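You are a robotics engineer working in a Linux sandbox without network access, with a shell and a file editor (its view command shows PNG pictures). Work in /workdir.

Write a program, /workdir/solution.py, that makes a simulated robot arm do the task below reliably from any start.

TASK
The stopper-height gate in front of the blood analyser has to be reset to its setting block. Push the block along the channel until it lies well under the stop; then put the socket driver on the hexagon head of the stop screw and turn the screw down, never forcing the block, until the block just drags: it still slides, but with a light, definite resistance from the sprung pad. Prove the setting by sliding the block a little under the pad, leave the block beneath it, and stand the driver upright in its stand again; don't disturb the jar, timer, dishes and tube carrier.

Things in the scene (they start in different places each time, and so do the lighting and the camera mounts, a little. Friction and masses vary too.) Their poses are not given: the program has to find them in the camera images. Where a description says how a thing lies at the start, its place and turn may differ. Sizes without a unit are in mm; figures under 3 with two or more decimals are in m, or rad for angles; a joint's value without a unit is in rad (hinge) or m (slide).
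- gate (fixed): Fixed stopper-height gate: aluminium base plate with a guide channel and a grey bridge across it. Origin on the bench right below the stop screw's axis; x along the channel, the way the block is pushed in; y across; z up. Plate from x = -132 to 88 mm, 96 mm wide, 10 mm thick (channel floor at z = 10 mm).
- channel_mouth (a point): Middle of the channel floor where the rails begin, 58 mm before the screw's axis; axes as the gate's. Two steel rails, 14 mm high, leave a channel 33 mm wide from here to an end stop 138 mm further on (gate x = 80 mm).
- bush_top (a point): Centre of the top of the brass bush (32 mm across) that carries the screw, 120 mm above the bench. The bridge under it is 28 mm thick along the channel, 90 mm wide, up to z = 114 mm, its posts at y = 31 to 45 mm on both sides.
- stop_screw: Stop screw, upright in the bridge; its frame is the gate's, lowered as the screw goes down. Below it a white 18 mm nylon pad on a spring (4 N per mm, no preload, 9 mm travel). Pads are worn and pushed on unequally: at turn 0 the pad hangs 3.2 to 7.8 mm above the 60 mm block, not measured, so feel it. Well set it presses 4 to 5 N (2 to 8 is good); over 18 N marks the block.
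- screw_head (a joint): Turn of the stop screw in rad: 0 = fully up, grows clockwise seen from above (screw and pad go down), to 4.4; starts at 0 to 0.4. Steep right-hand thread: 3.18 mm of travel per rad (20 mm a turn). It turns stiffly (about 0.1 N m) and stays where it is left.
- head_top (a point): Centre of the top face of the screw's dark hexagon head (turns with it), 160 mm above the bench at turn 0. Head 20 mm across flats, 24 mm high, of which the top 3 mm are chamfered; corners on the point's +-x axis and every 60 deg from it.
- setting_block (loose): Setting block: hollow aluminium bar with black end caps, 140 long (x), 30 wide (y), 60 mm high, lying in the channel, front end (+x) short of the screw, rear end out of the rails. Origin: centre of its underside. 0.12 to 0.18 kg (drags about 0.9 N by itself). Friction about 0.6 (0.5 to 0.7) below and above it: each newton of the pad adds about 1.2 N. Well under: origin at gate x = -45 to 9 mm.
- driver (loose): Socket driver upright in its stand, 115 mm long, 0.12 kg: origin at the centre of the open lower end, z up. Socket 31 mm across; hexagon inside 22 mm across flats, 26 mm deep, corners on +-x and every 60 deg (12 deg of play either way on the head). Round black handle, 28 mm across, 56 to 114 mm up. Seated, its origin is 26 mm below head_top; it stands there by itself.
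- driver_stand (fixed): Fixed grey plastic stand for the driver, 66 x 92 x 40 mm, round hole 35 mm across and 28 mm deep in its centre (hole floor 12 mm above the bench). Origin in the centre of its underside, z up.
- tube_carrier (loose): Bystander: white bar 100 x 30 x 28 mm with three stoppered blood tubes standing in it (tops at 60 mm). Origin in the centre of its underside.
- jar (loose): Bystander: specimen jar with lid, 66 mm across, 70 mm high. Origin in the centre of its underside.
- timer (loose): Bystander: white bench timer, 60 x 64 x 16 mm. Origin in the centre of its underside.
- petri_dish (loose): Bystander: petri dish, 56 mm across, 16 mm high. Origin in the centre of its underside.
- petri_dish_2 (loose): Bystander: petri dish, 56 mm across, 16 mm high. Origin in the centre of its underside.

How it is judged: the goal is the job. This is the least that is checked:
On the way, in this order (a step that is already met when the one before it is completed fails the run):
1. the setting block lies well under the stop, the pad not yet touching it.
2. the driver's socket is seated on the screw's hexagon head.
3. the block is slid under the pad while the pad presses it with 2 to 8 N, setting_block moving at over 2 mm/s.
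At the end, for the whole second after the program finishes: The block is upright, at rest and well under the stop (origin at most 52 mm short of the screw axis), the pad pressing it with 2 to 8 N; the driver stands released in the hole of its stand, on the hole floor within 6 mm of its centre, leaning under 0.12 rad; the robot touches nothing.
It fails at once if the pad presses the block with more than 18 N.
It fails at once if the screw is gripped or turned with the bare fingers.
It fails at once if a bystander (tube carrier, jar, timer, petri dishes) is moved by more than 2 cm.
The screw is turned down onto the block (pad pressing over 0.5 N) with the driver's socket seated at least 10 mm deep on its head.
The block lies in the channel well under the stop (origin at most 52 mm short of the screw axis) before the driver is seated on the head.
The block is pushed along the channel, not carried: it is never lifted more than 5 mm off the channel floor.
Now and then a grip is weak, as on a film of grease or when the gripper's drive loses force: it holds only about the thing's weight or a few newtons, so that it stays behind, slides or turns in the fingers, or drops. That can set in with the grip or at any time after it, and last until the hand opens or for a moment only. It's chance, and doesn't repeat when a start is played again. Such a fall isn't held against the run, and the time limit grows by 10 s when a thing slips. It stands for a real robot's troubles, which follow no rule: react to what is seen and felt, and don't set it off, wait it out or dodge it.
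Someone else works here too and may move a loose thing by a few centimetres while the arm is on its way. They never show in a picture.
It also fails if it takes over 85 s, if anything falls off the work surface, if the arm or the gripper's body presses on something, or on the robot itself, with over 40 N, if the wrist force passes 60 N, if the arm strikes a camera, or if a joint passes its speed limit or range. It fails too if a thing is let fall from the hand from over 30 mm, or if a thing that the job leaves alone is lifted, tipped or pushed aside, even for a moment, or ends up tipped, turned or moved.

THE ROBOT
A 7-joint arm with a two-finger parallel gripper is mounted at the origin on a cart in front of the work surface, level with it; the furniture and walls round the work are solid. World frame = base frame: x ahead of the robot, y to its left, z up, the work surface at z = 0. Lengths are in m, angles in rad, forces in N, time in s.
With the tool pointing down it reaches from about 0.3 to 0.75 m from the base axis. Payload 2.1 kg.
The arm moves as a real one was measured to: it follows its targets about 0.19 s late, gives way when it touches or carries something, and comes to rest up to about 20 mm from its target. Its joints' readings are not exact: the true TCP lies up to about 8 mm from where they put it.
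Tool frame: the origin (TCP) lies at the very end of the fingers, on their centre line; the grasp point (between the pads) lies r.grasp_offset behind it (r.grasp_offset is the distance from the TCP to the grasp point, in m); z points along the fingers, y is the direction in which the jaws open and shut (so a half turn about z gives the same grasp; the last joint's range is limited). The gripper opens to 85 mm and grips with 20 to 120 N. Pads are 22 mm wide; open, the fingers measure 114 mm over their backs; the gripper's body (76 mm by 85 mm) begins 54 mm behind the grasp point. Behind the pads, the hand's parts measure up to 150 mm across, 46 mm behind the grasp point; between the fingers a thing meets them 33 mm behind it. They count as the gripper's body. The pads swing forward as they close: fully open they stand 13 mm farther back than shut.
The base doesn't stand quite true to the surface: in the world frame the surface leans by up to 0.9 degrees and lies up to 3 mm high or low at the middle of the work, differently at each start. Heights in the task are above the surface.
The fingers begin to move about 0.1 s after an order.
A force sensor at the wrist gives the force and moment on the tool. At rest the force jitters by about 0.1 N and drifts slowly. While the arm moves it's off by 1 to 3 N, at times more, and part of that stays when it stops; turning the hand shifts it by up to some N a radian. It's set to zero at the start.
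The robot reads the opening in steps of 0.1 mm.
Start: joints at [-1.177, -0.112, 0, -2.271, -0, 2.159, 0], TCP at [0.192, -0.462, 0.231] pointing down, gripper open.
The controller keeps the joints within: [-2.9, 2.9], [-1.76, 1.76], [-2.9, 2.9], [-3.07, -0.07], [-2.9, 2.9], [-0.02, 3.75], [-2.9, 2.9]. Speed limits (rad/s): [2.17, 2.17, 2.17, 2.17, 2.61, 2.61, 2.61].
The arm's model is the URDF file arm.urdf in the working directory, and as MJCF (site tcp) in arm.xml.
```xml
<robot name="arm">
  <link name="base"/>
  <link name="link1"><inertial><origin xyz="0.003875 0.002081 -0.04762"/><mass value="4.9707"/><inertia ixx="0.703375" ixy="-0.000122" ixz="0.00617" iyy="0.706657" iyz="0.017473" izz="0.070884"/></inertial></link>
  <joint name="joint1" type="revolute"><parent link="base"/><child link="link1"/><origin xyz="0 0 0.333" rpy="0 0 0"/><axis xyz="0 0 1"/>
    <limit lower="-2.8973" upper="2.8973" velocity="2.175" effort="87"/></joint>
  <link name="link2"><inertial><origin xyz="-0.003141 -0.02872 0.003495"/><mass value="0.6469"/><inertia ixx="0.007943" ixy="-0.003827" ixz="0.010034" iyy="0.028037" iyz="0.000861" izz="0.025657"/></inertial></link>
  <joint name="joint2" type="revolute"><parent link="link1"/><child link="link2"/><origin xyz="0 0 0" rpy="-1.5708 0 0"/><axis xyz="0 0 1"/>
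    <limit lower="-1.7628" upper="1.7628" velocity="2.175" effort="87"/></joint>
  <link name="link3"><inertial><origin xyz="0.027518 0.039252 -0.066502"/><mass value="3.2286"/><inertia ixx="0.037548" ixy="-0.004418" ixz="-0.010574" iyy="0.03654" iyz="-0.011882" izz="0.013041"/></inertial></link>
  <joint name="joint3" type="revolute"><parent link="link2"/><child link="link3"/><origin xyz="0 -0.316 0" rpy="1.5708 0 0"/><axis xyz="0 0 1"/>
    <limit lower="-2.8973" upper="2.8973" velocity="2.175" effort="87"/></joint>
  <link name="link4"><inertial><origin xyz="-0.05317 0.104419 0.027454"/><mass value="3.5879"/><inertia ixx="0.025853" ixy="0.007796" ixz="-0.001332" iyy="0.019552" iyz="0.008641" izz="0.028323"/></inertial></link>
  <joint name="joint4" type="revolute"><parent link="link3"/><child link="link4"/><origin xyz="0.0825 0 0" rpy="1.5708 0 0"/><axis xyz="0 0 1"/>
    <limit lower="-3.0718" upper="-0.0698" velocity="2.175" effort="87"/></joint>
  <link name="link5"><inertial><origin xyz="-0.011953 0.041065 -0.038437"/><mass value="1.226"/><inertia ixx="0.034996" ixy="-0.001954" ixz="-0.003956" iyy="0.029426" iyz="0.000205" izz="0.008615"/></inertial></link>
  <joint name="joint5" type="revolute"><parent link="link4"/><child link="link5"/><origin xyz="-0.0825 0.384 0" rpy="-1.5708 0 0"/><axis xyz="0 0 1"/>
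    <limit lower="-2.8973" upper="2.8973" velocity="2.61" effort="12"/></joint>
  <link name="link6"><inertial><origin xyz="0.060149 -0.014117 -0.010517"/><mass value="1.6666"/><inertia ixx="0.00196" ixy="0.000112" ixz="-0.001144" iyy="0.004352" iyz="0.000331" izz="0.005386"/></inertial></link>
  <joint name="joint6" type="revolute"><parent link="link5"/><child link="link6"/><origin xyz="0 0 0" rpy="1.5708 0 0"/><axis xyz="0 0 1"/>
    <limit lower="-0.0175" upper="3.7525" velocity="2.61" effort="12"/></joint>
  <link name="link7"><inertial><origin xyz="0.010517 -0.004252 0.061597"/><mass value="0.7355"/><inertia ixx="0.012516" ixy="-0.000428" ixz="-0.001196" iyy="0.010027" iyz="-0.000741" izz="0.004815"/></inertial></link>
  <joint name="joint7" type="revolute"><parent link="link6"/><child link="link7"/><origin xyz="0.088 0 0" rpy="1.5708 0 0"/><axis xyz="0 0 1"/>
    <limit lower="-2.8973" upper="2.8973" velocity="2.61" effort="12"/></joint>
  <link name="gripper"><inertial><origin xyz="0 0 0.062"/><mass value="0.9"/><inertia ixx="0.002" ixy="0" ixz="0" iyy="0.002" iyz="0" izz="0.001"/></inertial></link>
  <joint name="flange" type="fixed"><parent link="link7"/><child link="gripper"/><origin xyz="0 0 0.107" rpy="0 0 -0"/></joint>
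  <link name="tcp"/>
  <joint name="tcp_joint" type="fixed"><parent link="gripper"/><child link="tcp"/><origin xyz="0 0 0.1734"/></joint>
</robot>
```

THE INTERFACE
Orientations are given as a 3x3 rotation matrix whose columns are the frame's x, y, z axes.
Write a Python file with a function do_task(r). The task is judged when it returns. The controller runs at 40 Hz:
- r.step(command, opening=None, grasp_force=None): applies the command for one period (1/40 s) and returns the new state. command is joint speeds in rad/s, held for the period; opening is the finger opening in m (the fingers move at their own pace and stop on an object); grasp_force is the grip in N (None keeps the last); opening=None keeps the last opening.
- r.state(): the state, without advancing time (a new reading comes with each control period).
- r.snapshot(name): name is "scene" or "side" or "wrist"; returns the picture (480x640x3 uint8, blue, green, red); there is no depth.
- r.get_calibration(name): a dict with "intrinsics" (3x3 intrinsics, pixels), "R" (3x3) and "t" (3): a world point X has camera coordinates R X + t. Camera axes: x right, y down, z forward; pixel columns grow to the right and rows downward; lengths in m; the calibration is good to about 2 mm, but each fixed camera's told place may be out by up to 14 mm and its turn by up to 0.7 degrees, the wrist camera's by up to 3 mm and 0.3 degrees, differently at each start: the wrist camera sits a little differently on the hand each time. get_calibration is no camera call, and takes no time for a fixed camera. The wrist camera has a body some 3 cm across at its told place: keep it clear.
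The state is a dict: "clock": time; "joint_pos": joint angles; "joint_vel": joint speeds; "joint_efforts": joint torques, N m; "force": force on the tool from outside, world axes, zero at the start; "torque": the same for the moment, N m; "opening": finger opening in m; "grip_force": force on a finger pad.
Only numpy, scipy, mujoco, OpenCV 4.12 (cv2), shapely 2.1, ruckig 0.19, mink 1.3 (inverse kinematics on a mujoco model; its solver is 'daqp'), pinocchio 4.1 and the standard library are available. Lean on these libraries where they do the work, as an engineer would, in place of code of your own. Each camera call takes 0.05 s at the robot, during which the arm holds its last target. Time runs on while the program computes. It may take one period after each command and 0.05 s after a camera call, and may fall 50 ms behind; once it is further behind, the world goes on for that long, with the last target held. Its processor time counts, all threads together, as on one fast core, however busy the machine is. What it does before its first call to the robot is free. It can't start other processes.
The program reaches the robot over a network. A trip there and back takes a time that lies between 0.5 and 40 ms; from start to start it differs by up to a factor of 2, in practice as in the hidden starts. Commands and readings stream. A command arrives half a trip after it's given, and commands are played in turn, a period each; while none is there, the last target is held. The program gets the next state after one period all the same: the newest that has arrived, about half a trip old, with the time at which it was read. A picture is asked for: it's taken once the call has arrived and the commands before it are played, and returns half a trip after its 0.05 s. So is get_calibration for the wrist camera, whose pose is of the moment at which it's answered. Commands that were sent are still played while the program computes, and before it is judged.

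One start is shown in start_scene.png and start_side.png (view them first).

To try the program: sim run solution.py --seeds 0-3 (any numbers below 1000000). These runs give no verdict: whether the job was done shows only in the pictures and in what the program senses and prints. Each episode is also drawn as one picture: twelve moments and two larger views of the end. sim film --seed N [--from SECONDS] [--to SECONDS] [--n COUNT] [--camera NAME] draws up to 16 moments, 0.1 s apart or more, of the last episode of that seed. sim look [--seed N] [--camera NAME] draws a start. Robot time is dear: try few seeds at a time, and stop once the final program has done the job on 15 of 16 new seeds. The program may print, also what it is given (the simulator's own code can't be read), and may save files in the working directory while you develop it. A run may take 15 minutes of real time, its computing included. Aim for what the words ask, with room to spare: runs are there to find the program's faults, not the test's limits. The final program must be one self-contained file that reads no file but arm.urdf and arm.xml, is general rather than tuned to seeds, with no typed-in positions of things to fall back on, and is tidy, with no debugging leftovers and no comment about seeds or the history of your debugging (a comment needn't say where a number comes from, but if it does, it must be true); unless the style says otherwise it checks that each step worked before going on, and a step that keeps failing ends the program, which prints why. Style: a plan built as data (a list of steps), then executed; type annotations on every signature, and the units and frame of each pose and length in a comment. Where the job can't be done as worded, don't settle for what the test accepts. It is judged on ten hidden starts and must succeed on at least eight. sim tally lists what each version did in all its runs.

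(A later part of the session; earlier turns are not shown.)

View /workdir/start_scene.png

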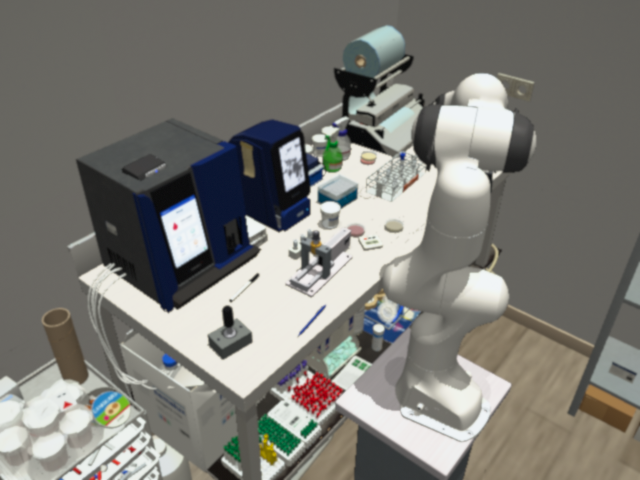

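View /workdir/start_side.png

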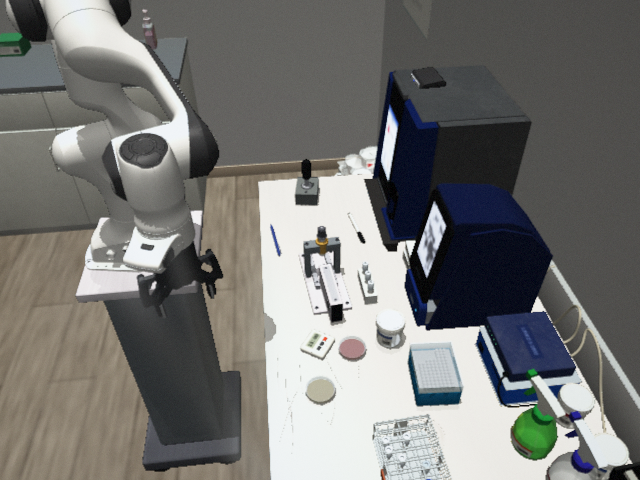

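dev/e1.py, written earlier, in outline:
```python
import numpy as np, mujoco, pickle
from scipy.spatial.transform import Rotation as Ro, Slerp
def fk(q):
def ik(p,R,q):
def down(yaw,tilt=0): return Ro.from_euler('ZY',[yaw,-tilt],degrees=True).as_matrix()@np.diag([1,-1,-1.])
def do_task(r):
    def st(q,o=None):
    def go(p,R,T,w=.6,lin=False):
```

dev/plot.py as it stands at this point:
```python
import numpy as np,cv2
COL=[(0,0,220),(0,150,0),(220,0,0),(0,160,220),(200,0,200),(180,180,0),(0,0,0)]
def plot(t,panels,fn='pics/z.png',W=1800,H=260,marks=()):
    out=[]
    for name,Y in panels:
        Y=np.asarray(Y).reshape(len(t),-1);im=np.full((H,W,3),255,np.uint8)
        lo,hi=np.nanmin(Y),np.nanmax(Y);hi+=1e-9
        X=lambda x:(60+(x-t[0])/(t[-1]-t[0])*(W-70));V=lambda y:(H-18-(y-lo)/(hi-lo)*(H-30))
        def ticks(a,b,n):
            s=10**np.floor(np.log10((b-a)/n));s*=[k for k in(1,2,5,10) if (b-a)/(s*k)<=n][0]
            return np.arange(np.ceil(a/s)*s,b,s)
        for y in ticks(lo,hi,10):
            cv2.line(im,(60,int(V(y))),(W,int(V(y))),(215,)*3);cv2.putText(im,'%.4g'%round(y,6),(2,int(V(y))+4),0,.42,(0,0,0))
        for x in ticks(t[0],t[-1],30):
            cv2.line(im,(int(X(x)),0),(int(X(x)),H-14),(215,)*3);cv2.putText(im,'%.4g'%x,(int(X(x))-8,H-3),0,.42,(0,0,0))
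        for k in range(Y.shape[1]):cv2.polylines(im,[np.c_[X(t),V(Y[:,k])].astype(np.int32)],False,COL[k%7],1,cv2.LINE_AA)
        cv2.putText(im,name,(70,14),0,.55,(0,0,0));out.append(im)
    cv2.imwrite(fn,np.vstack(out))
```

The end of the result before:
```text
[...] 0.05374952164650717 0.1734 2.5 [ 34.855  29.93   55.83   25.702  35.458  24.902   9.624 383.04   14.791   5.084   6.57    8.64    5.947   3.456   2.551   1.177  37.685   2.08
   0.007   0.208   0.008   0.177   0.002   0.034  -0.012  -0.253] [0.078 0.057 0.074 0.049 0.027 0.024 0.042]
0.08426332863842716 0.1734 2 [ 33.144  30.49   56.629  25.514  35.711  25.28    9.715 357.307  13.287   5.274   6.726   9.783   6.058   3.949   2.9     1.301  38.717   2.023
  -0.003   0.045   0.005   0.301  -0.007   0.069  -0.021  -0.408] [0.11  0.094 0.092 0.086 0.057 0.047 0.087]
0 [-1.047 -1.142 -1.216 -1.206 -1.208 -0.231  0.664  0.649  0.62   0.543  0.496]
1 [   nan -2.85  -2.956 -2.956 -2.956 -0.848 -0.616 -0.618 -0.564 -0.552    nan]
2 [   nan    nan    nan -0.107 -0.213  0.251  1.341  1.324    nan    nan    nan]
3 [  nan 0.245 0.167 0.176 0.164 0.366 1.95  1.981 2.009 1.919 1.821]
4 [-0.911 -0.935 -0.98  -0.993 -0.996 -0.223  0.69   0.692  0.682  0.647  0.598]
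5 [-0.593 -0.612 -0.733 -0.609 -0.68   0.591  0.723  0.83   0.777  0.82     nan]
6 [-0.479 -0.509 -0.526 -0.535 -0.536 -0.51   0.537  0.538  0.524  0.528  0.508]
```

```bash
cd /workdir; python3 -c "
import pickle,cv2,numpy as np
L,I=pickle.load(open('dev/e1.pk','rb'))
im=[i['im'] for i in I[2:]]
def c(k,x,y):
    a=im[k][y-100:y+100,x-100:x+100];a=(255*(a/200.).clip(0,1)**.6).astype(np.uint8);return cv2.resize(a,None,fx=3.2,fy=3.2,interpolation=cv2.INTER_CUBIC)
cv2.imwrite('pics/z.png',np.vstack([np.hstack([c(2,260,250),c(4,280,240),c(5,280,265)]),np.hstack([c(6,265,220),c(7,270,215),c(3,490,310)])]))"
```

View /workdir/pics/z.png

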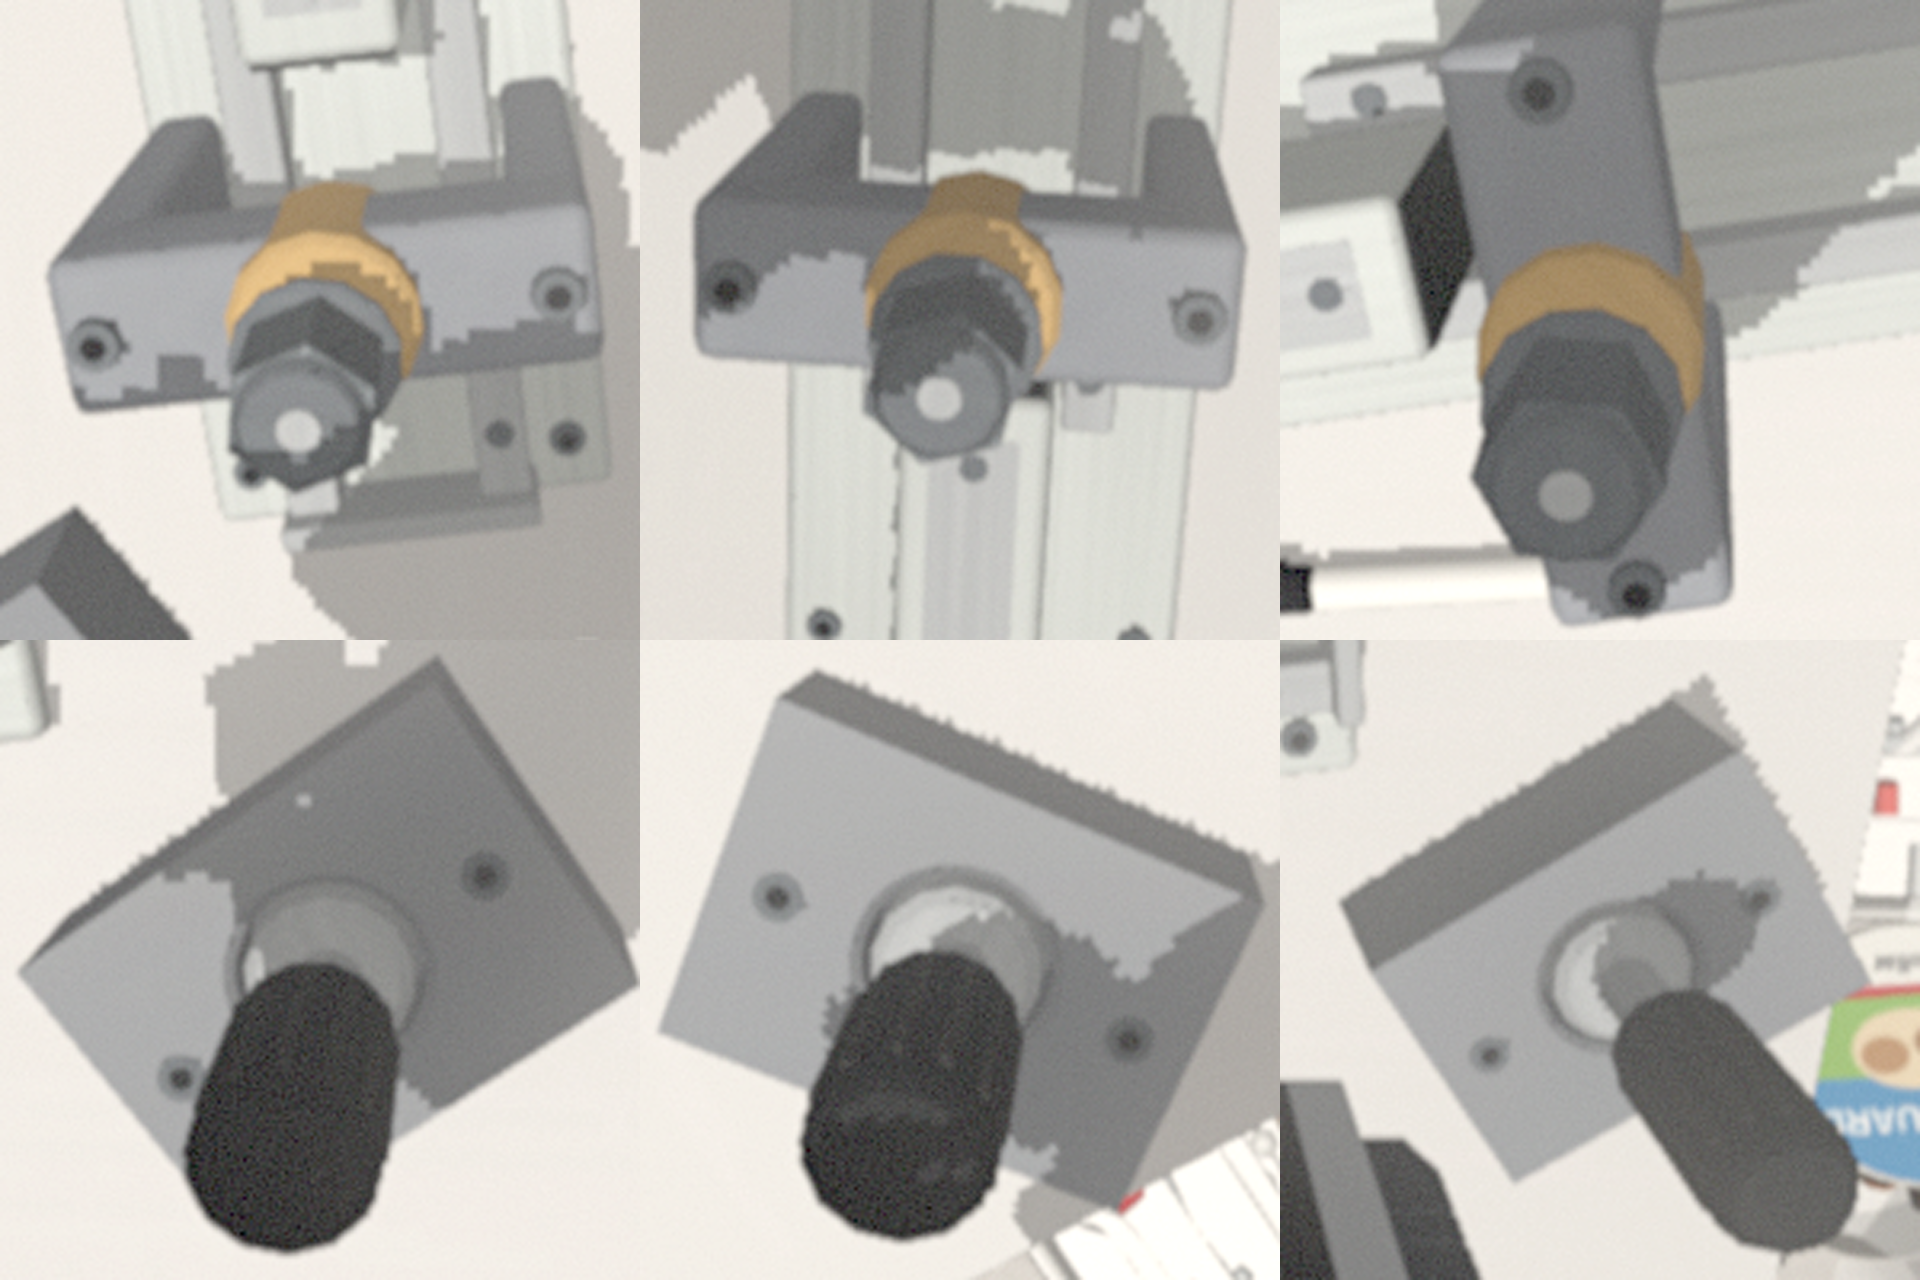

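```bash
cd /workdir; cat > dev/a3.py <<'E'
import sys;sys.path.insert(0,'dev')
from e1 import *;import cv2
from scipy.optimize import least_squares
np.set_printoptions(precision=2,suppress=True,linewidth=150)
L,I=pickle.load(open('dev/e1.pk','rb'));I=I[2:]
O={1:dict(pRR=(874,252),pRL=(959,240),bR=(883,442),bL=(981,432),kR=(899,226),kF=(925,351),rRL=(954,323)),
2:dict(pRR=(1469,27),pRL=(1588,13),bR=(1469,258),bL=(1614,242),kF=(1536,143),rRL=(1577,133),rFL=(1596,285),pFL=(1617,287),h=(1533,284),s1=(1426,367),s2=(1484,429)),
3:dict(pRL=(115,647),pRR=(139,748),pFL=(388,616),pFR=(395,720),bL=(271,657),bR=(290,794),h=(275,761),kR=(32,732),kF=(206,713),rRL=(219,661),rFL=(379,643),rFR=(384,706),s1=(455,819),s2=(540,771)),
4:dict(pFL=(881,558),pFR=(995,566),rFL=(902,574),rFR=(971,579),bL=(847,710),bR=(995,720),h=(913,744),pRL=(877,815),pRR=(974,821),kR=(917,909),kF=(924,766),s1=(1121,514)),
5:dict(pRL=(1372,665),pFL=(1676,617),rFL=(1667,648),rRL=(1487,676),bL=(1541,673),bR=(1571,830),h=(1549,800),kF=(1474,737),s1=(1760,833),s2=(1853,783)),
6:dict(s1=(221,1217),s2=(316,1153),pFR=(152,1097),rFR=(124,1074),rFL=(104,989)),
7:dict(s1=(853,1155),s2=(962,1200),pFR=(912,1022),rFR=(920,990)),
8:dict(pRR=(1513,1136),pRL=(1626,1138),kR=(1563,1091),kF=(1563,1271),bR=(1489,1385),bL=(1626,1388),rRL=(1600,1245)),
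9:dict(pRR=(174,1657),pRL=(328,1659),kR=(231,1604),kF=(241,1853),rRL=(296,1800)),
11:dict(pRL=(1594,1703),kR=(1497,1725))}
obs=[]
for k,o in O.items():
    g=cv2.cvtColor(I[k]['im'],cv2.COLOR_BGR2GRAY).astype(np.float32)
    for n,(u,v) in o.items():
        u%=640;v%=480;s=4.5 if n=='h' else 3 if n[0] in 'kr' else 2
        D=(cv2.GaussianBlur(g,None,s*1.5)-cv2.GaussianBlur(g,None,s))*(-1 if n=='h' else 1)
        w=D[v-3:v+4,u-3:u+4];j,i=np.unravel_index(w.argmax(),w.shape);u+=i-3;v+=j-3
        f=lambda a,b,c:.5*(a-c)/(a-2*b+c)
        obs.append((k,n,np.array([u+f(*D[v,u-1:u+2]),v+f(*D[v-1:v+2,u])])))
names=sorted({o[1] for o in obs});K=I[0]['c']['intrinsics']
p,R,_=fk(I[0]['s']['joint_pos']);c=I[0]['c'];tc=R.T@(-c['R'].T@c['t']-p);Rc=R.T@c['R'].T
def res(x,mode):
    X=x[:3*len(names)].reshape(-1,3);h=x[3*len(names):];out=[]
    cam={k:fk(I[k]['s']['joint_pos']+h[6:13])[:2] for k in O}
    for k,n,uv in obs:
        p,R=cam[k];Y=(Ro.from_rotvec(h[3:6]).as_matrix()@Rc).T@(R.T@(X[names.index(n)]-p)-tc-h[:3]);y=Y[:2]/Y[2];y=y*(1+h[13]+h[14]*y@y)
        out.append(y*K[0,0]+K[:2,2]-uv)
    return np.r_[np.ravel(out),.3*h/np.r_[[.002]*3,[.004]*3,[.004 if mode>0 else 1e-6]*7,[.01,.1] if mode>1 else [1e-6]*2]]
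for mode in (0,1,2):
    s=least_squares(res,np.r_[np.tile([.49,.05,.03],len(names)),np.zeros(15)],args=(mode,),x_scale='jac')
    s=least_squares(res,s.x,args=(mode,),x_scale='jac',loss='soft_l1',f_scale=.5)
    h=s.x[-15:];r=s.fun[:-15].reshape(-1,2);print(mode,'rms',r.std(),h*1e3)
    print({k:r[[o[0]==k for o in obs]].mean(0) for k in O})
    X=dict(zip(names,s.x[:-15].reshape(-1,3)))
    ex=X['pFL']+X['pFR']-X['pRL']-X['pRR'];ey=X['pFL']-X['pFR']+X['pRL']-X['pRR'];ex/=np.linalg.norm(ex);ez=np.cross(ex,ey);ez/=np.linalg.norm(ez);G=np.c_[ex,np.cross(ez,ex),ez]
    o=(X['bL']+X['bR'])/2;o=o-ez*(ez@(o-(X['kR']+X['kF'])/2)+.0703);print(o*1e3,ez*57.3,ex)
    if mode:
      for n in names:print(n,G.T@(X[n]-o)*1e3)
      print(np.linalg.norm(X['s1']-X['s2']))
E
python3 dev/a3.py
```

```text
0 rms 2.2772333370011104 [-7.81 -1.14  8.54  0.92 15.93 -3.58  0.    0.   -0.   -0.    0.   -0.   -0.   -0.   -0.  ]
{1: array([-0.69,  1.67]), 2: array([1.09, 0.64]), 3: array([ 0.56, -0.52]), 4: array([ 0.07, -0.55]), 5: array([-1.49,  2.75]), 6: array([-0.13,  1.04]), 7: array([-0.14, -0.95]), 8: array([-0.06, -0.25]), 9: array([ 0.71, -1.61]), 11: array([-6.8 , -0.05])}
[479.83  61.4   -7.15] [ 0.71  1.06 57.29] [-0.13  0.99 -0.02]
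1 rms 1.9594897320893896 [-2.   -0.14  0.2   2.37  0.83 -9.36  0.    0.05  2.45 -8.64 18.16 -0.04 -9.95 -0.    0.  ]
{1: array([ 0.01, -0.12]), 2: array([0.06, 0.47]), 3: array([-0.09, -0.02]), 4: array([ 0.09, -0.12]), 5: array([-0.21,  2.08]), 6: array([0.31, 0.26]), 7: array([ 0.25, -0.58]), 8: array([ 0.  , -0.18]), 9: array([0.46, 0.12]), 11: array([-1.29,  0.01])}
[473.07  68.75  -0.38] [ 1.57  0.06 57.28] [-0.14  0.99  0.  ]
bL [ -0.06  38.03 117.4 ]
bR [  0.06 -38.03 119.06]
h [  0.1    0.88 158.93]
kF [-48.35  -0.69  70.29]
kR [-156.66   -1.07   70.31]
pFL [73.9  36.72 14.23]
pFR [ 74.07 -40.47  13.69]
pRL [-118.08   36.35   13.69]
pRR [-118.22  -40.1    14.23]
rFL [64.94 21.21 23.72]
rFR [ 65.12 -23.99  24.53]
rRL [-45.    21.16  23.68]
s1 [ 108.41 -109.     42.36]
s2 [168.59 -77.2   41.92]
0.0680652388350002
2 rms 1.958385133070183 [-1.75 -0.14  0.33  2.42  0.53 -9.45 -0.   -0.75  2.54 -8.7  18.29 -0.05 -9.97 -2.99  6.07]
{1: array([ 0.03, -0.13]), 2: array([0.07, 0.46]), 3: array([-0.11, -0.  ]), 4: array([ 0.1 , -0.13]), 5: array([-0.21,  2.06]), 6: array([0.33, 0.28]), 7: array([ 0.25, -0.52]), 8: array([-0.  , -0.17]), 9: array([0.45, 0.05]), 11: array([-1.28,  0.01])}
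[473.49  68.85   0.24] [ 1.43  0.05 57.28] [-0.14  0.99  0.  ]
bL [ -0.06  38.04 117.55]
bR [  0.06 -38.04 119.04]
h [  0.1    0.81 159.06]
kF [-48.37  -0.6   70.36]
kR [-156.69   -1.01   70.24]
pFL [74.03 36.93 14.22]
pFR [ 74.2  -40.32  13.68]
pRL [-118.12   36.56   13.68]
pRR [-118.26  -39.94   14.22]
rFL [65.07 21.34 23.61]
rFR [ 65.22 -23.82  24.58]
rRL [-45.02  21.35  23.82]
s1 [ 108.43 -108.86   42.34]
s2 [168.66 -77.09  41.84]
0.06809737956833277
```

```bash
cd /workdir; sed -i "s/kF=(1474,737),s1=(1760,833),s2=(1853,783)/kF=(1474,737)/" dev/a3.py; cat >> dev/a3.py <<'E'
for o,e in zip(obs,r):
    if np.abs(e).max()>.8:print(o,e)
E
python3 dev/a3.py
```

```text
0 rms 1.3587150160042532 [-8.09 -1.05  8.44  0.8  16.34 -4.82  0.    0.   -0.   -0.    0.   -0.   -0.   -0.   -0.  ]
{1: array([-0.83,  1.58]), 2: array([1.15, 0.66]), 3: array([ 0.5 , -0.43]), 4: array([ 0.08, -0.36]), 5: array([-1.64,  0.55]), 6: array([-0.19,  1.11]), 7: array([-0.13, -0.87]), 8: array([-0.1 , -0.25]), 9: array([ 0.69, -1.61]), 11: array([-6.95, -0.07])}
[479.75  61.35  -7.24] [ 0.72  1.09 57.29] [-0.13  0.99 -0.02]
1 rms 0.6506663100670738 [-2.05 -0.19  0.25  2.23  1.02 -9.27 -0.   -0.22  1.86 -9.   17.86 -0.03 -9.77 -0.    0.  ]
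{1: array([ 0.03, -0.14]), 2: array([0.06, 0.49]), 3: array([-0.08,  0.01]), 4: array([ 0.11, -0.1 ]), 5: array([-0.28, -0.28]), 6: array([0.29, 0.25]), 7: array([ 0.28, -0.57]), 8: array([ 0.01, -0.19]), 9: array([0.46, 0.1 ]), 11: array([-1.35,  0.02])}
[473.06  68.4   -0.41] [ 1.53  0.06 57.28] [-0.14  0.99  0.  ]
bL [ -0.06  38.02 117.39]
bR [  0.06 -38.02 119.  ]
h [  0.1    0.84 158.86]
kF [-48.35  -0.65  70.29]
kR [-156.66   -1.02   70.31]
pFL [73.87 36.79 14.25]
pFR [ 74.02 -40.38  13.74]
pRL [-118.09   36.42   13.74]
pRR [-118.22  -40.01   14.25]
rFL [64.9  21.27 23.77]
rFR [ 65.06 -23.94  24.59]
rRL [-45.01  21.23  23.72]
s1 [ 108.33 -108.89   42.61]
s2 [168.49 -77.17  41.9 ]
0.06801917432469842
2 rms 0.6467856121921112 [-1.81 -0.18  0.38  2.26  0.73 -9.37  0.   -1.06  2.   -9.04 18.02 -0.06 -9.81 -2.82  5.67]
{1: array([ 0.04, -0.15]), 2: array([0.07, 0.48]), 3: array([-0.1 ,  0.03]), 4: array([ 0.12, -0.11]), 5: array([-0.29, -0.3 ]), 6: array([0.31, 0.26]), 7: array([ 0.27, -0.52]), 8: array([ 0.01, -0.18]), 9: array([0.45, 0.05]), 11: array([-1.33,  0.02])}
[473.46  68.54   0.23] [ 1.4   0.04 57.28] [-0.14  0.99  0.  ]
bL [ -0.06  38.04 117.53]
bR [  0.06 -38.04 118.99]
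h [  0.1    0.78 158.98]
kF [-48.38  -0.57  70.35]
kR [-156.69   -0.97   70.25]
pFL [73.98 36.98 14.25]
pFR [ 74.14 -40.25  13.73]
pRL [-118.13   36.61   13.73]
pRR [-118.27  -39.87   14.25]
rFL [65.02 21.38 23.66]
rFR [ 65.16 -23.79  24.63]
rRL [-45.04  21.39  23.85]
s1 [ 108.34 -108.77   42.59]
s2 [168.57 -77.06  41.86]
0.0680671908243687
(1, 'kF', array([284.  , 351.37])) [ 0.79 -1.07]
(2, 'pRR', array([186.56,  24.98])) [0.93 0.95]
(2, 'pRL', array([307.54,   9.42])) [0.04 2.71]
(2, 'pFL', array([336.99, 287.67])) [0.26 0.84]
(3, 'bL', array([270.76, 177.29])) [-0.48  0.86]
(4, 'pFR', array([357.15,  84.79])) [-0.27  1.03]
(4, 'bL', array([206.76, 232.69])) [-0.05 -1.61]
(5, 'pFL', array([397.68, 137.62])) [-1.14  0.28]
(5, 'bR', array([292.72, 355.09])) [-1.55 -2.41]
(6, 'pFR', array([149.58, 138.31])) [2.01 0.98]
(7, 'pFR', array([268.74,  65.63])) [ 1.19 -1.86]
(9, 'pRL', array([328.11, 222.81])) [ 0.18 -1.85]
(9, 'kR', array([227.85, 162.07])) [2.21 1.61]
(11, 'pRL', array([315.79, 266.99])) [-2.44  0.15]
```

```bash
cd /workdir; cat > dev/a4.py <<'E'
exec(open('dev/a3.py').read().split('def res')[0].replace('v-3:v+4,u-3:u+4','v-5:v+6,u-5:u+6').replace('i-3','i-5').replace('j-3','j-5'))
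V=[1,2,3,4,5,8,9];obs=[o for o in obs if o[0] in V]
nom=dict(bL=(0,38,118),bR=(0,-38,118),h=(0,0,159),kF=(-48,0,70.3),kR=(-156,0,70.3),pFL=(74,38,14),pFR=(74,-38,14),pRL=(-118,38,14),pRR=(-118,-38,14),rFL=(65,22.5,24),rFR=(65,-22.5,24),rRL=(-45,22.5,24),s1=(108,-108,42),s2=(168,-77,42))
N=np.array([nom[n] for n in names])/1e3
G0=Ro.from_euler('z',98,degrees=True).as_matrix();o0=np.array([.473,.068,0])
def res(x):
    X=(N+x[:N.size].reshape(-1,3))@G0.T+o0;dv=x[N.size:-2].reshape(-1,6);out=[];cam={}
    for i,k in enumerate(V):
        p,R,_=fk(I[k]['s']['joint_pos']);cam[k]=p+dv[i,:3],Ro.from_rotvec(dv[i,3:]).as_matrix()@R
    for k,n,uv in obs:
        p,R=cam[k];Y=Rc.T@(R.T@(X[names.index(n)]-p)-tc);y=Y[:2]/Y[2];y=y*(1+x[-2]+x[-1]*y@y)
        out.append(y*K[0,0]+K[:2,2]-uv)
    return np.r_[np.ravel(out),x[:N.size]*60,dv.ravel()*5,x[-2]*10]
s=least_squares(res,np.zeros(N.size+6*len(V)+2),x_scale='jac');s=least_squares(res,s.x,x_scale='jac',loss='cauchy',f_scale=.4)
r=s.fun[:2*len(obs)].reshape(-1,2);print(np.median(abs(r)),s.x[-2:]*1e3)
for o,e in zip(obs,r):
    if np.abs(e).max()>.5:print(o,e)
for n,x in zip(names,N+s.x[:N.size].reshape(-1,3)):print(n,x*1e3)
for k,x in zip(V,s.x[N.size:-2].reshape(-1,6)):print(k,x*1e3,I[k]['s']['joint_efforts'])
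E
python3 dev/a4.py
```

```text
0.10537211922780898 [-1.76 -5.65]
(1, 'pRL', array([319.09, 240.13])) [0.37 0.98]
(1, 'kF', array([284.  , 351.37])) [ 0.99 -0.82]
(2, 'pRR', array([186.56,  24.98])) [ 0.59 -0.02]
(2, 'pRL', array([307.58,   9.47])) [0.01 1.58]
(2, 'bR', array([188.26, 259.07])) [-1.14  1.67]
(2, 'bL', array([333.92, 242.7 ])) [-0.01  1.61]
(3, 'pFL', array([389.67, 137.12])) [-0.71 -0.08]
(3, 'bL', array([270.76, 177.29])) [-0.09  1.79]
(4, 'bL', array([206.76, 232.69])) [-0.14 -1.26]
(4, 'kF', array([283.84, 286.41])) [-0.51 -0.53]
(5, 'rFL', array([386.72, 168.36])) [ 1.59 -0.12]
(5, 'kF', array([193.85, 256.64])) [-0.09  0.54]
(9, 'pRL', array([328.22, 222.64])) [-0.18 -2.27]
bL [  0.18  37.84 117.87]
bR [  0.1  -38.26 118.13]
h [ -0.02  -0.02 157.09]
kF [-48.28   0.29  70.49]
kR [-156.65    0.41   71.05]
pFL [73.63 38.02 15.01]
pFR [ 74.31 -39.46  10.33]
pRL [-117.77   38.31   15.31]
pRR [-118.21  -37.77   14.48]
rFL [64.8  22.46 25.07]
rFR [ 64.81 -22.55  25.57]
rRL [-44.93  22.65  24.69]
s1 [ 108.04 -108.15   41.2 ]
s2 [168.76 -76.77  40.69]
1 [-10.21   2.43  -5.99  24.37  -8.31   7.16] [  0.54 -24.68   0.23  25.38   0.55   1.77  -0.54]
2 [-9.88  1.01 -5.67 20.62  1.71  5.71] [ -0.11 -25.67  -0.41  22.76   0.81   3.11   0.54]
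3 [-11.14   4.61  -3.93  14.07  -6.24   7.25] [ -0.1  -25.67  -0.4   22.7    0.76   3.04   0.54]
4 [-7.44  5.96 -4.05  6.78 -1.93  4.55] [ -0.1  -25.62  -0.38  22.65   0.68   2.98   0.54]
5 [-9.72  4.12 -6.09  9.76 -3.78  4.7 ] [  0.51 -26.37   0.26  21.67   0.32   3.04  -0.54]
8 [-9.16  1.98 -4.06 15.65  0.44  4.62] [ -0.51 -29.23   1.16  22.27   0.38   1.82  -0.53]
9 [-9.88  1.92 -3.94 11.59 -7.5  -5.95] [ -0.52 -30.57   1.23  20.34   0.24   3.13  -0.54]
```

```bash
cd /workdir; mkdir -p parts; cat > parts/0_head.py <<'E'
"""Reset the stopper-height gate to its setting block.

Units are m, rad, N and s throughout. Frames:
  world   the robot's base frame, as the joint readings put it;
  tool    origin at the TCP, z along the fingers, y across the jaws;
  gate    origin on the bench under the screw, x along the channel, z up;
  driver  origin in the socket's mouth, z up the handle;
  image   pixels (column, row).
The job is the list PLAN at the end of the file; do_task executes it.
"""
from __future__ import annotations

from collections import deque
from typing import Any, Callable, NamedTuple, Sequence

import cv2
import mujoco
import numpy as np
from scipy.ndimage import map_coordinates
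from scipy.optimize import least_squares
from scipy.spatial.transform import Rotation

Array = np.ndarray


class StepFailed(Exception):
    """A step's check did not hold; the plan says how to go on."""


def unit(vector: Array) -> Array:
    return vector / np.linalg.norm(vector, axis=-1, keepdims=True)


def turned(rotvec: Sequence[float] | Array) -> Array:
    """Rotation matrix of a rotation vector (rad)."""
    return cv2.Rodrigues(np.array(rotvec, float))[0]


def wrapped(angle: float) -> float:
    return (angle + np.pi) % (2 * np.pi) - np.pi


class Frame(NamedTuple):
    """A rigid frame: its axes (columns) and its origin (m) in the parent frame."""
    axes: Array
    origin: Array

    def out(self, points: Any) -> Array:
        """Points (m) from this frame to the parent frame."""
        return np.asarray(points) @ self.axes.T + self.origin

    def into(self, points: Any) -> Array:
        """Points (m) from the parent frame to this frame."""
        return (np.asarray(points) - self.origin) @ self.axes

    def carrying(self, child: Frame) -> Frame:
        """A frame given in this one, expressed in the parent frame."""
        return Frame(self.axes @ child.axes, self.out(child.origin))

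    def nudged(self, change: Array) -> Frame:
        """This frame shifted by change[:3] (m) and turned by change[3:] (rad), in its own axes."""
        return self.carrying(Frame(turned(change[3:]), change[:3]))

    @property
    def yaw(self) -> float:
        return float(np.arctan2(self.axes[1, 0], self.axes[0, 0]))


E
cat > parts/1_arm.py <<'E'
# ---------------------------------------------------------------------------- the arm

PERIOD = 1 / 40  # s
START_JOINTS = np.array([-1.177, -0.112, 0.0, -2.271, 0.0, 2.159, 0.0])  # rad, the first target
JOINT_LOW = np.array([-2.84, -1.70, -2.84, -3.01, -2.84, 0.04, -2.84])  # rad, with a margin
JOINT_HIGH = np.array([2.84, 1.70, 2.84, -0.13, 2.84, 3.69, 2.84])  # rad, with a margin
JOINT_SPEED = 0.85 * np.array([2.17] * 4 + [2.61] * 3)  # rad/s
FULLY_OPEN = 0.085  # m between the pads

# The robot's own spring-damper control, fitted to logged motion: a part per joint (N m/rad,
# N m s/rad) and a part at the flange (N/m, N s/m; then N m/rad, N m s/rad).
JOINT_SPRING = np.diag([40.0, 30, 50, 25, 35, 25, 10])
JOINT_DAMPER = np.diag([4.0, 6, 5, 5, 3, 2, 1])
FLANGE_SPRING = np.diag([400.0] * 3 + [15.0] * 3)
FLANGE_DAMPER = np.diag([37.0] * 3 + [2.0] * 3)
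FRICTION_GUESS = np.array([0.8, 1.0, 0.6, 0.8, 0.6, 0.6, 0.4])  # N m; refined while moving
LAG = 3  # periods from a command to the reading that shows it


class Arm:
    """Cartesian servo that makes up for the arm's lag, sag and joint friction.

    A pose is a 7-vector: the TCP's x, y, z (m, world); the yaw of the tool's x axis and the lean
    of the fingers from straight down towards that axis (rad); and the slope of the bench that
    these two refer to (rad about world x and y).
    """

    def __init__(self, robot: Any) -> None:
        self.robot = robot
        self.model = mujoco.MjModel.from_xml_path("arm.xml")
        self.data = mujoco.MjData(self.model)
        self.state = robot.state()
        self.target = START_JOINTS.copy()  # rad; where the robot's controller is aiming
        joints = np.array(self.state["joint_pos"])
        self.wanted = deque([joints] * (LAG + 1), LAG + 1)  # rad; the latest wanted joints
        self.friction = np.array([-FRICTION_GUESS, FRICTION_GUESS])  # N m; backwards, forwards
        self.creep = np.zeros(7)  # N m; integral action
        self.slope = np.zeros(2)  # rad about world x and y
        self.wrenches = deque([np.zeros(6)], 40)  # N and N m, world axes
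        self.opening, self.grasp_force = FULLY_OPEN, 20.0
        self.pose = self.pose_at(self.tool.origin, self.tool.yaw)

    @property
    def clock(self) -> float:
        return self.state["clock"]

    @property
    def tool(self) -> Frame:
        """The tool frame in the world, from the newest joint readings."""
        return self._forward(self.state["joint_pos"])[0]

    def wrench(self, periods: int = 3) -> Array:
        """Force (N) and moment (N m) on the tool in world axes, averaged over the last periods."""
        return np.mean(list(self.wrenches)[-periods:], axis=0)

    def pose_at(self, point: Array, yaw: float, lean: float = 0.0) -> Array:
        """The pose with the TCP at point (m, world), squared to the bench."""
        return np.r_[point, yaw, lean, self.slope]

    @staticmethod
    def axes_of(pose: Array) -> Array:
        """The tool's axes in the world at a pose."""
        return (turned([pose[5], pose[6], 0]) @ turned([0, 0, pose[3]])
                @ turned([0, -pose[4], 0]) @ np.diag([1.0, -1.0, -1.0]))

    def _forward(self, joints: Array) -> tuple[Frame, Array]:
        """The tool frame in the world and the TCP's Jacobian."""
        self.data.qpos[:] = joints
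        mujoco.mj_kinematics(self.model, self.data)
        mujoco.mj_comPos(self.model, self.data)
        jacobian = np.zeros((6, 7))
        mujoco.mj_jacSite(self.model, self.data, jacobian[:3], jacobian[3:], 0)
        site = self.data.site("tcp")
        return Frame(site.xmat.reshape(3, 3).copy(), site.xpos.copy()), jacobian

    def _inverse(self, pose: Array, joints: Array) -> Array:
        """Joints for a pose, found from joints near by; the third joint is kept at zero."""
        axes = self.axes_of(pose)
        for _ in range(3):
            tool, jacobian = self._forward(joints)
            twist = Rotation.from_matrix(axes @ tool.axes.T).as_rotvec()
            joints = joints + np.linalg.solve(np.vstack([jacobian, np.eye(7)[2]]),
                                              np.r_[pose[:3] - tool.origin, twist, -joints[2]])
        return joints

    def _learn_friction(self, before: dict[str, Any], after: dict[str, Any]) -> None:
        """Follow the torque that each moving joint needs beyond the rigid-body model's."""
        elapsed = after["clock"] - before["clock"]
        if not 0.5 * PERIOD < elapsed < 1.5 * PERIOD:
            return
        self.data.qpos[:] = (before["joint_pos"] + after["joint_pos"]) / 2
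        self.data.qvel[:] = (before["joint_vel"] + after["joint_vel"]) / 2
        self.data.qacc[:] = (after["joint_vel"] - before["joint_vel"]) / elapsed
        mujoco.mj_inverse(self.model, self.data)
        excess = (before["joint_efforts"] + after["joint_efforts"]) / 2 - self.data.qfrc_inverse
        for side, sign in enumerate((-1, 1)):
            moving = np.minimum(sign * before["joint_vel"], sign * after["joint_vel"]) > 0.006
            self.friction[side] += 0.25 * moving * (excess - self.friction[side])
            crowded = moving & (self.friction[1] - self.friction[0] < FRICTION_GUESS)
            self.friction[1 - side, crowded] = (self.friction[side] - sign * FRICTION_GUESS)[crowded]

    def tick(self, pose: Array, touching: bool = False, push: Array | None = None) -> None:
        """Servo towards a pose for one period, also exerting the force push (N, world)."""
        wanted = self._inverse(pose, self.wanted[-1])
        if np.any(wanted < JOINT_LOW) or np.any(wanted > JOINT_HIGH):
            raise StepFailed("the pose is out of the joints' range")
        speed = (wanted - self.wanted[-1]) / PERIOD
        acceleration = (speed - (self.wanted[-1] - self.wanted[-2]) / PERIOD) / PERIOD
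        self.wanted.append(wanted)
        error = self.wanted[0] - self.state["joint_pos"]

        flange, inertia = np.zeros((6, 7)), np.zeros(7)
        mujoco.mj_forward(self.model, self.data)
        mujoco.mj_jacBody(self.model, self.data, flange[:3], flange[3:], self.model.nbody - 1)
        mujoco.mj_mulM(self.model, self.data, inertia, np.clip(acceleration, -4.0, 4.0))
        spring = JOINT_SPRING + flange.T @ FLANGE_SPRING @ flange
        damper = JOINT_DAMPER + flange.T @ FLANGE_DAMPER @ flange
        sag, friction = self.friction.mean(axis=0), (self.friction[1] - self.friction[0]) / 2
        urge = np.clip(speed / P_V + error / P_E, -1.0, 1.0)
        self.creep *= np.where(self.creep * error < 0, 0.5, 0.9 if touching else 1.0)
        if not touching:
            self.creep += P_I * friction * np.clip(error / P_E, -1, 1) * (np.abs(error) > 0.0003)
            self.creep = np.clip(self.creep, -friction, friction)
        torque = damper @ speed + inertia + sag + P_F * friction * urge + self.creep
        if push is not None:
            torque += self._forward(wanted)[1][:3].T @ push
        target = wanted + P_K * error + np.linalg.solve(spring, torque)

        command = (np.clip(target, JOINT_LOW, JOINT_HIGH) - self.target) / PERIOD
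        command /= max(1.0, np.max(np.abs(command) / JOINT_SPEED))
        self.target += command * PERIOD
        self.pose = pose.copy()
        before, self.state = self.state, self.robot.step(command, self.opening, self.grasp_force)
        self.wrenches.append(np.r_[self.state["force"], self.state["torque"]])
        if not touching:
            self._learn_friction(before, self.state)

    def hold(self, seconds: float, touching: bool = False) -> None:
        for _ in range(round(seconds / PERIOD)):
            self.tick(self.pose, touching)

    def settle(self, within: float = 0.001) -> None:
        """Wait, for a second at most, until the TCP is at rest within this (m) of its pose."""
        for _ in range(40):
            self.tick(self.pose)
            if (np.linalg.norm(self.tool.origin - self.pose[:3]) < within
                    and np.abs(self.state["joint_vel"]).max() < 0.01):
                return

    def move(self, *poses: Array, pace: float = 1.0, limit: float = 15.0,
             touching: bool = False) -> None:
        """Go through the poses with rounded corners; fail if the force changes by limit (N)."""
        start, rest = self.pose, self.wrench()[:3]
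        legs = np.diff([start, *poses], axis=0)
        lengths = np.linalg.norm(legs[:, :3], axis=1)
        bearings = np.array([np.arctan2(pose[1], pose[0]) for pose in (start, *poses)])
        angles = np.abs(legs[:, 3] - np.diff(bearings)) + 1.5 * np.abs(legs[:, 4])
        times = np.max([2.3 * np.sqrt(lengths), lengths / 0.3, angles / 0.95,
                        0.75 * np.sqrt(angles)], axis=0).clip(0.25) / pace
        overlaps = 0.4 * np.minimum(times[:-1], times[1:])
        begins = np.r_[0.0, np.cumsum(times[:-1] - overlaps)]
        for now in np.arange(PERIOD, begins[-1] + times[-1] + PERIOD, PERIOD):
            phase = np.clip((now - begins) / times, 0.0, 1.0)
            self.tick(start + phase**3 * (10 - 15 * phase + 6 * phase**2) @ legs, touching)
            force = self.wrench(2)[:3] - rest
            if np.linalg.norm(force) > limit:
                self.stop_here()
                raise StepFailed(f"the hand met {np.linalg.norm(force):.0f} N on its way")

    def stop_here(self) -> None:
        """Give up the pose being chased and hold the place where the TCP is."""
        self.pose[:3] = self.tool.origin
        self.wanted.extend([self._inverse(self.pose, self.wanted[-1])] * (LAG + 1))
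        self.creep[:] = 0.0
        self.hold(0.1, touching=True)

    def fingers(self, opening: float, force: float = 20.0) -> None:
        """Send the fingers to an opening (m) and wait until they have stopped."""
        self.opening, self.grasp_force = opening, force
        self.hold(0.2, touching=True)
        for _ in range(30):
            before = self.state["opening"]
            self.hold(0.05, touching=True)
            if abs(self.state["opening"] - before) < 0.0003:
                return


E
cat > dev/mock.py <<'E'
import sys;sys.path.insert(0,'dev')
exec(open('parts/0_head.py').read()+open('parts/1_arm.py').read())
from plot import plot
class Mock:
    def __init__(s,delay=.058,seed=0):
        rg=np.random.default_rng(seed)
        s.m=m=mujoco.MjModel.from_xml_path('arm.xml');s.d=mujoco.MjData(m);m.opt.timestep=.00125
        m.dof_frictionloss[:]=np.array([0.92,1.17,0.75,0.9,0.84,0.72,0.535])*(rg.uniform(.6,1.4,7) if seed else 1);m.dof_solimp[:,:2]=.999;m.dof_solref[:,0]=.004
        s.b=np.array([-0.28,-1.78,0.58,1.07,-0.15,0.08,0]);s.qt=START_JOINTS.copy();s.d.qpos[:]=s.qt;s.Q=deque([s.qt.copy()]*int(delay/.00125));s.tau=np.zeros(7)
        for i in range(20):s.step(np.zeros(7))
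    def state(s):return dict(clock=s.d.time,joint_pos=s.d.qpos.copy(),joint_vel=s.d.qvel+np.random.randn(7)*4e-4,joint_efforts=s.tau.copy(),force=np.zeros(3),torque=np.zeros(3),opening=0)
    def step(s,c,o=None,f=None):
        m,d=s.m,s.d;J=np.zeros((6,7))
        for i in range(20):
            s.qt=s.qt+c*.00125;s.Q.append(s.qt);qt=s.Q.popleft();mujoco.mj_step1(m,d);mujoco.mj_jacBody(m,d,J[:3],J[3:],m.nbody-1)
            s.tau=(JOINT_SPRING+J.T@FLANGE_SPRING@J)@(qt-d.qpos)-(JOINT_DAMPER+J.T@FLANGE_DAMPER@J)@d.qvel+d.qfrc_bias
            d.qfrc_applied[:]=s.tau-s.b;mujoco.mj_step2(m,d)
        return s.state()
def trial(delay,seed,pl=False):
    a=Arm(Mock(delay,seed));L=[];tk=a.tick
    def tick(p,*x,**k):tk(p,*x,**k);L.append(np.r_[a.clock,p[:3],a.tool.origin,a.wanted[0]-a.state['joint_pos'],a.state['joint_vel']])
    a.tick=tick;T=[];E=[]
    for p in ([.48,-.1,.23,-.7,0],[.48,-.1,.23,1.6,0],[.49,-.28,.12,1.6,.2],[.49,-.28,.04,1.6,.2],[.48,-.21,.04,1.6,.2],[.48,-.21,.23,1.6,0],[.5,.2,.23,.6,0],[.5,.2,.1,.6,0],[.502,.198,.1,.6,0],[.5,.2,.11,.6,0]):
        a.move(a.pose_at(p[:3],*p[3:]));t=a.clock;a.settle();T.append(a.clock-t);e=[]
        for i in range(30):a.tick(a.pose);e.append(np.linalg.norm(a.tool.origin-p[:3]))
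        E.append(max(e))
    L=np.array(L);er=(L[:-3,1:4]-L[3:,4:7])*1e3
    if pl:plot(L[3:,0],[('err',er.clip(-5,5)),('qe',L[3:,7:14].clip(-.01,.01)*1e3),('qd',L[3:,14:])])
    return np.mean(T),np.mean(E)*1e3,np.max(E)*1e3,np.abs(er[100:]).mean()
if __name__=='__main__':
  np.set_printoptions(precision=2,suppress=True,linewidth=150)
  for P_V,P_E,P_I,P_F,P_K in [(.005,.002,.03,.85,.5),(.005,.004,.03,.85,.5),(.005,.004,.06,.9,.3),(.005,.002,.02,.8,0),(.002,.004,.03,.95,.5),(.005,.001,.015,.7,.3),(.005,.006,.08,.95,.0),(.005,.003,.03,.85,1)]:
    print(P_V,P_E,P_I,P_F,P_K,*[np.array(trial(*x)) for x in ((.07,0),(.06,1),(.09,2))])
  P_V,P_E,P_I,P_F,P_K=(.005,.004,.03,.85,.5);trial(.07,0,True)
E
python3 dev/mock.py
```

View /workdir/pics/z.png

```text
0.005 0.002 0.03 0.85 0.5 [0.51 0.79 0.94 0.82] [0.39 0.72 0.97 0.82] [0.68 0.87 1.3  0.77]
0.005 0.004 0.03 0.85 0.5 [0.67 0.89 1.39 0.84] [0.56 0.91 1.46 0.93] [0.55 0.71 1.06 0.83]
0.005 0.004 0.06 0.9 0.3 [0.63 0.94 1.39 0.9 ] [0.66 0.74 1.29 0.92] [0.83 1.13 1.59 0.83]
0.005 0.002 0.02 0.8 0 [0.31 0.48 0.78 0.65] [0.25 0.55 0.98 0.74] [0.4  0.48 0.93 0.68]
0.002 0.004 0.03 0.95 0.5 [0.53 0.84 1.44 0.88] [0.55 0.9  1.34 0.95] [0.69 1.01 1.53 0.89]
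0.005 0.001 0.015 0.7 0.3 [0.35 0.52 0.97 0.68] [0.29 0.58 0.98 0.69] [0.37 0.58 0.95 0.66]
0.005 0.006 0.08 0.95 0.0 [0.79 0.94 1.3  0.88] [0.73 0.75 0.99 0.91] [0.76 1.04 1.48 0.92]
0.005 0.003 0.03 0.85 1 [0.51 0.91 2.12 0.93] [0.47 0.67 1.   0.89] [0.85 1.85 5.56 1.1 ]
```

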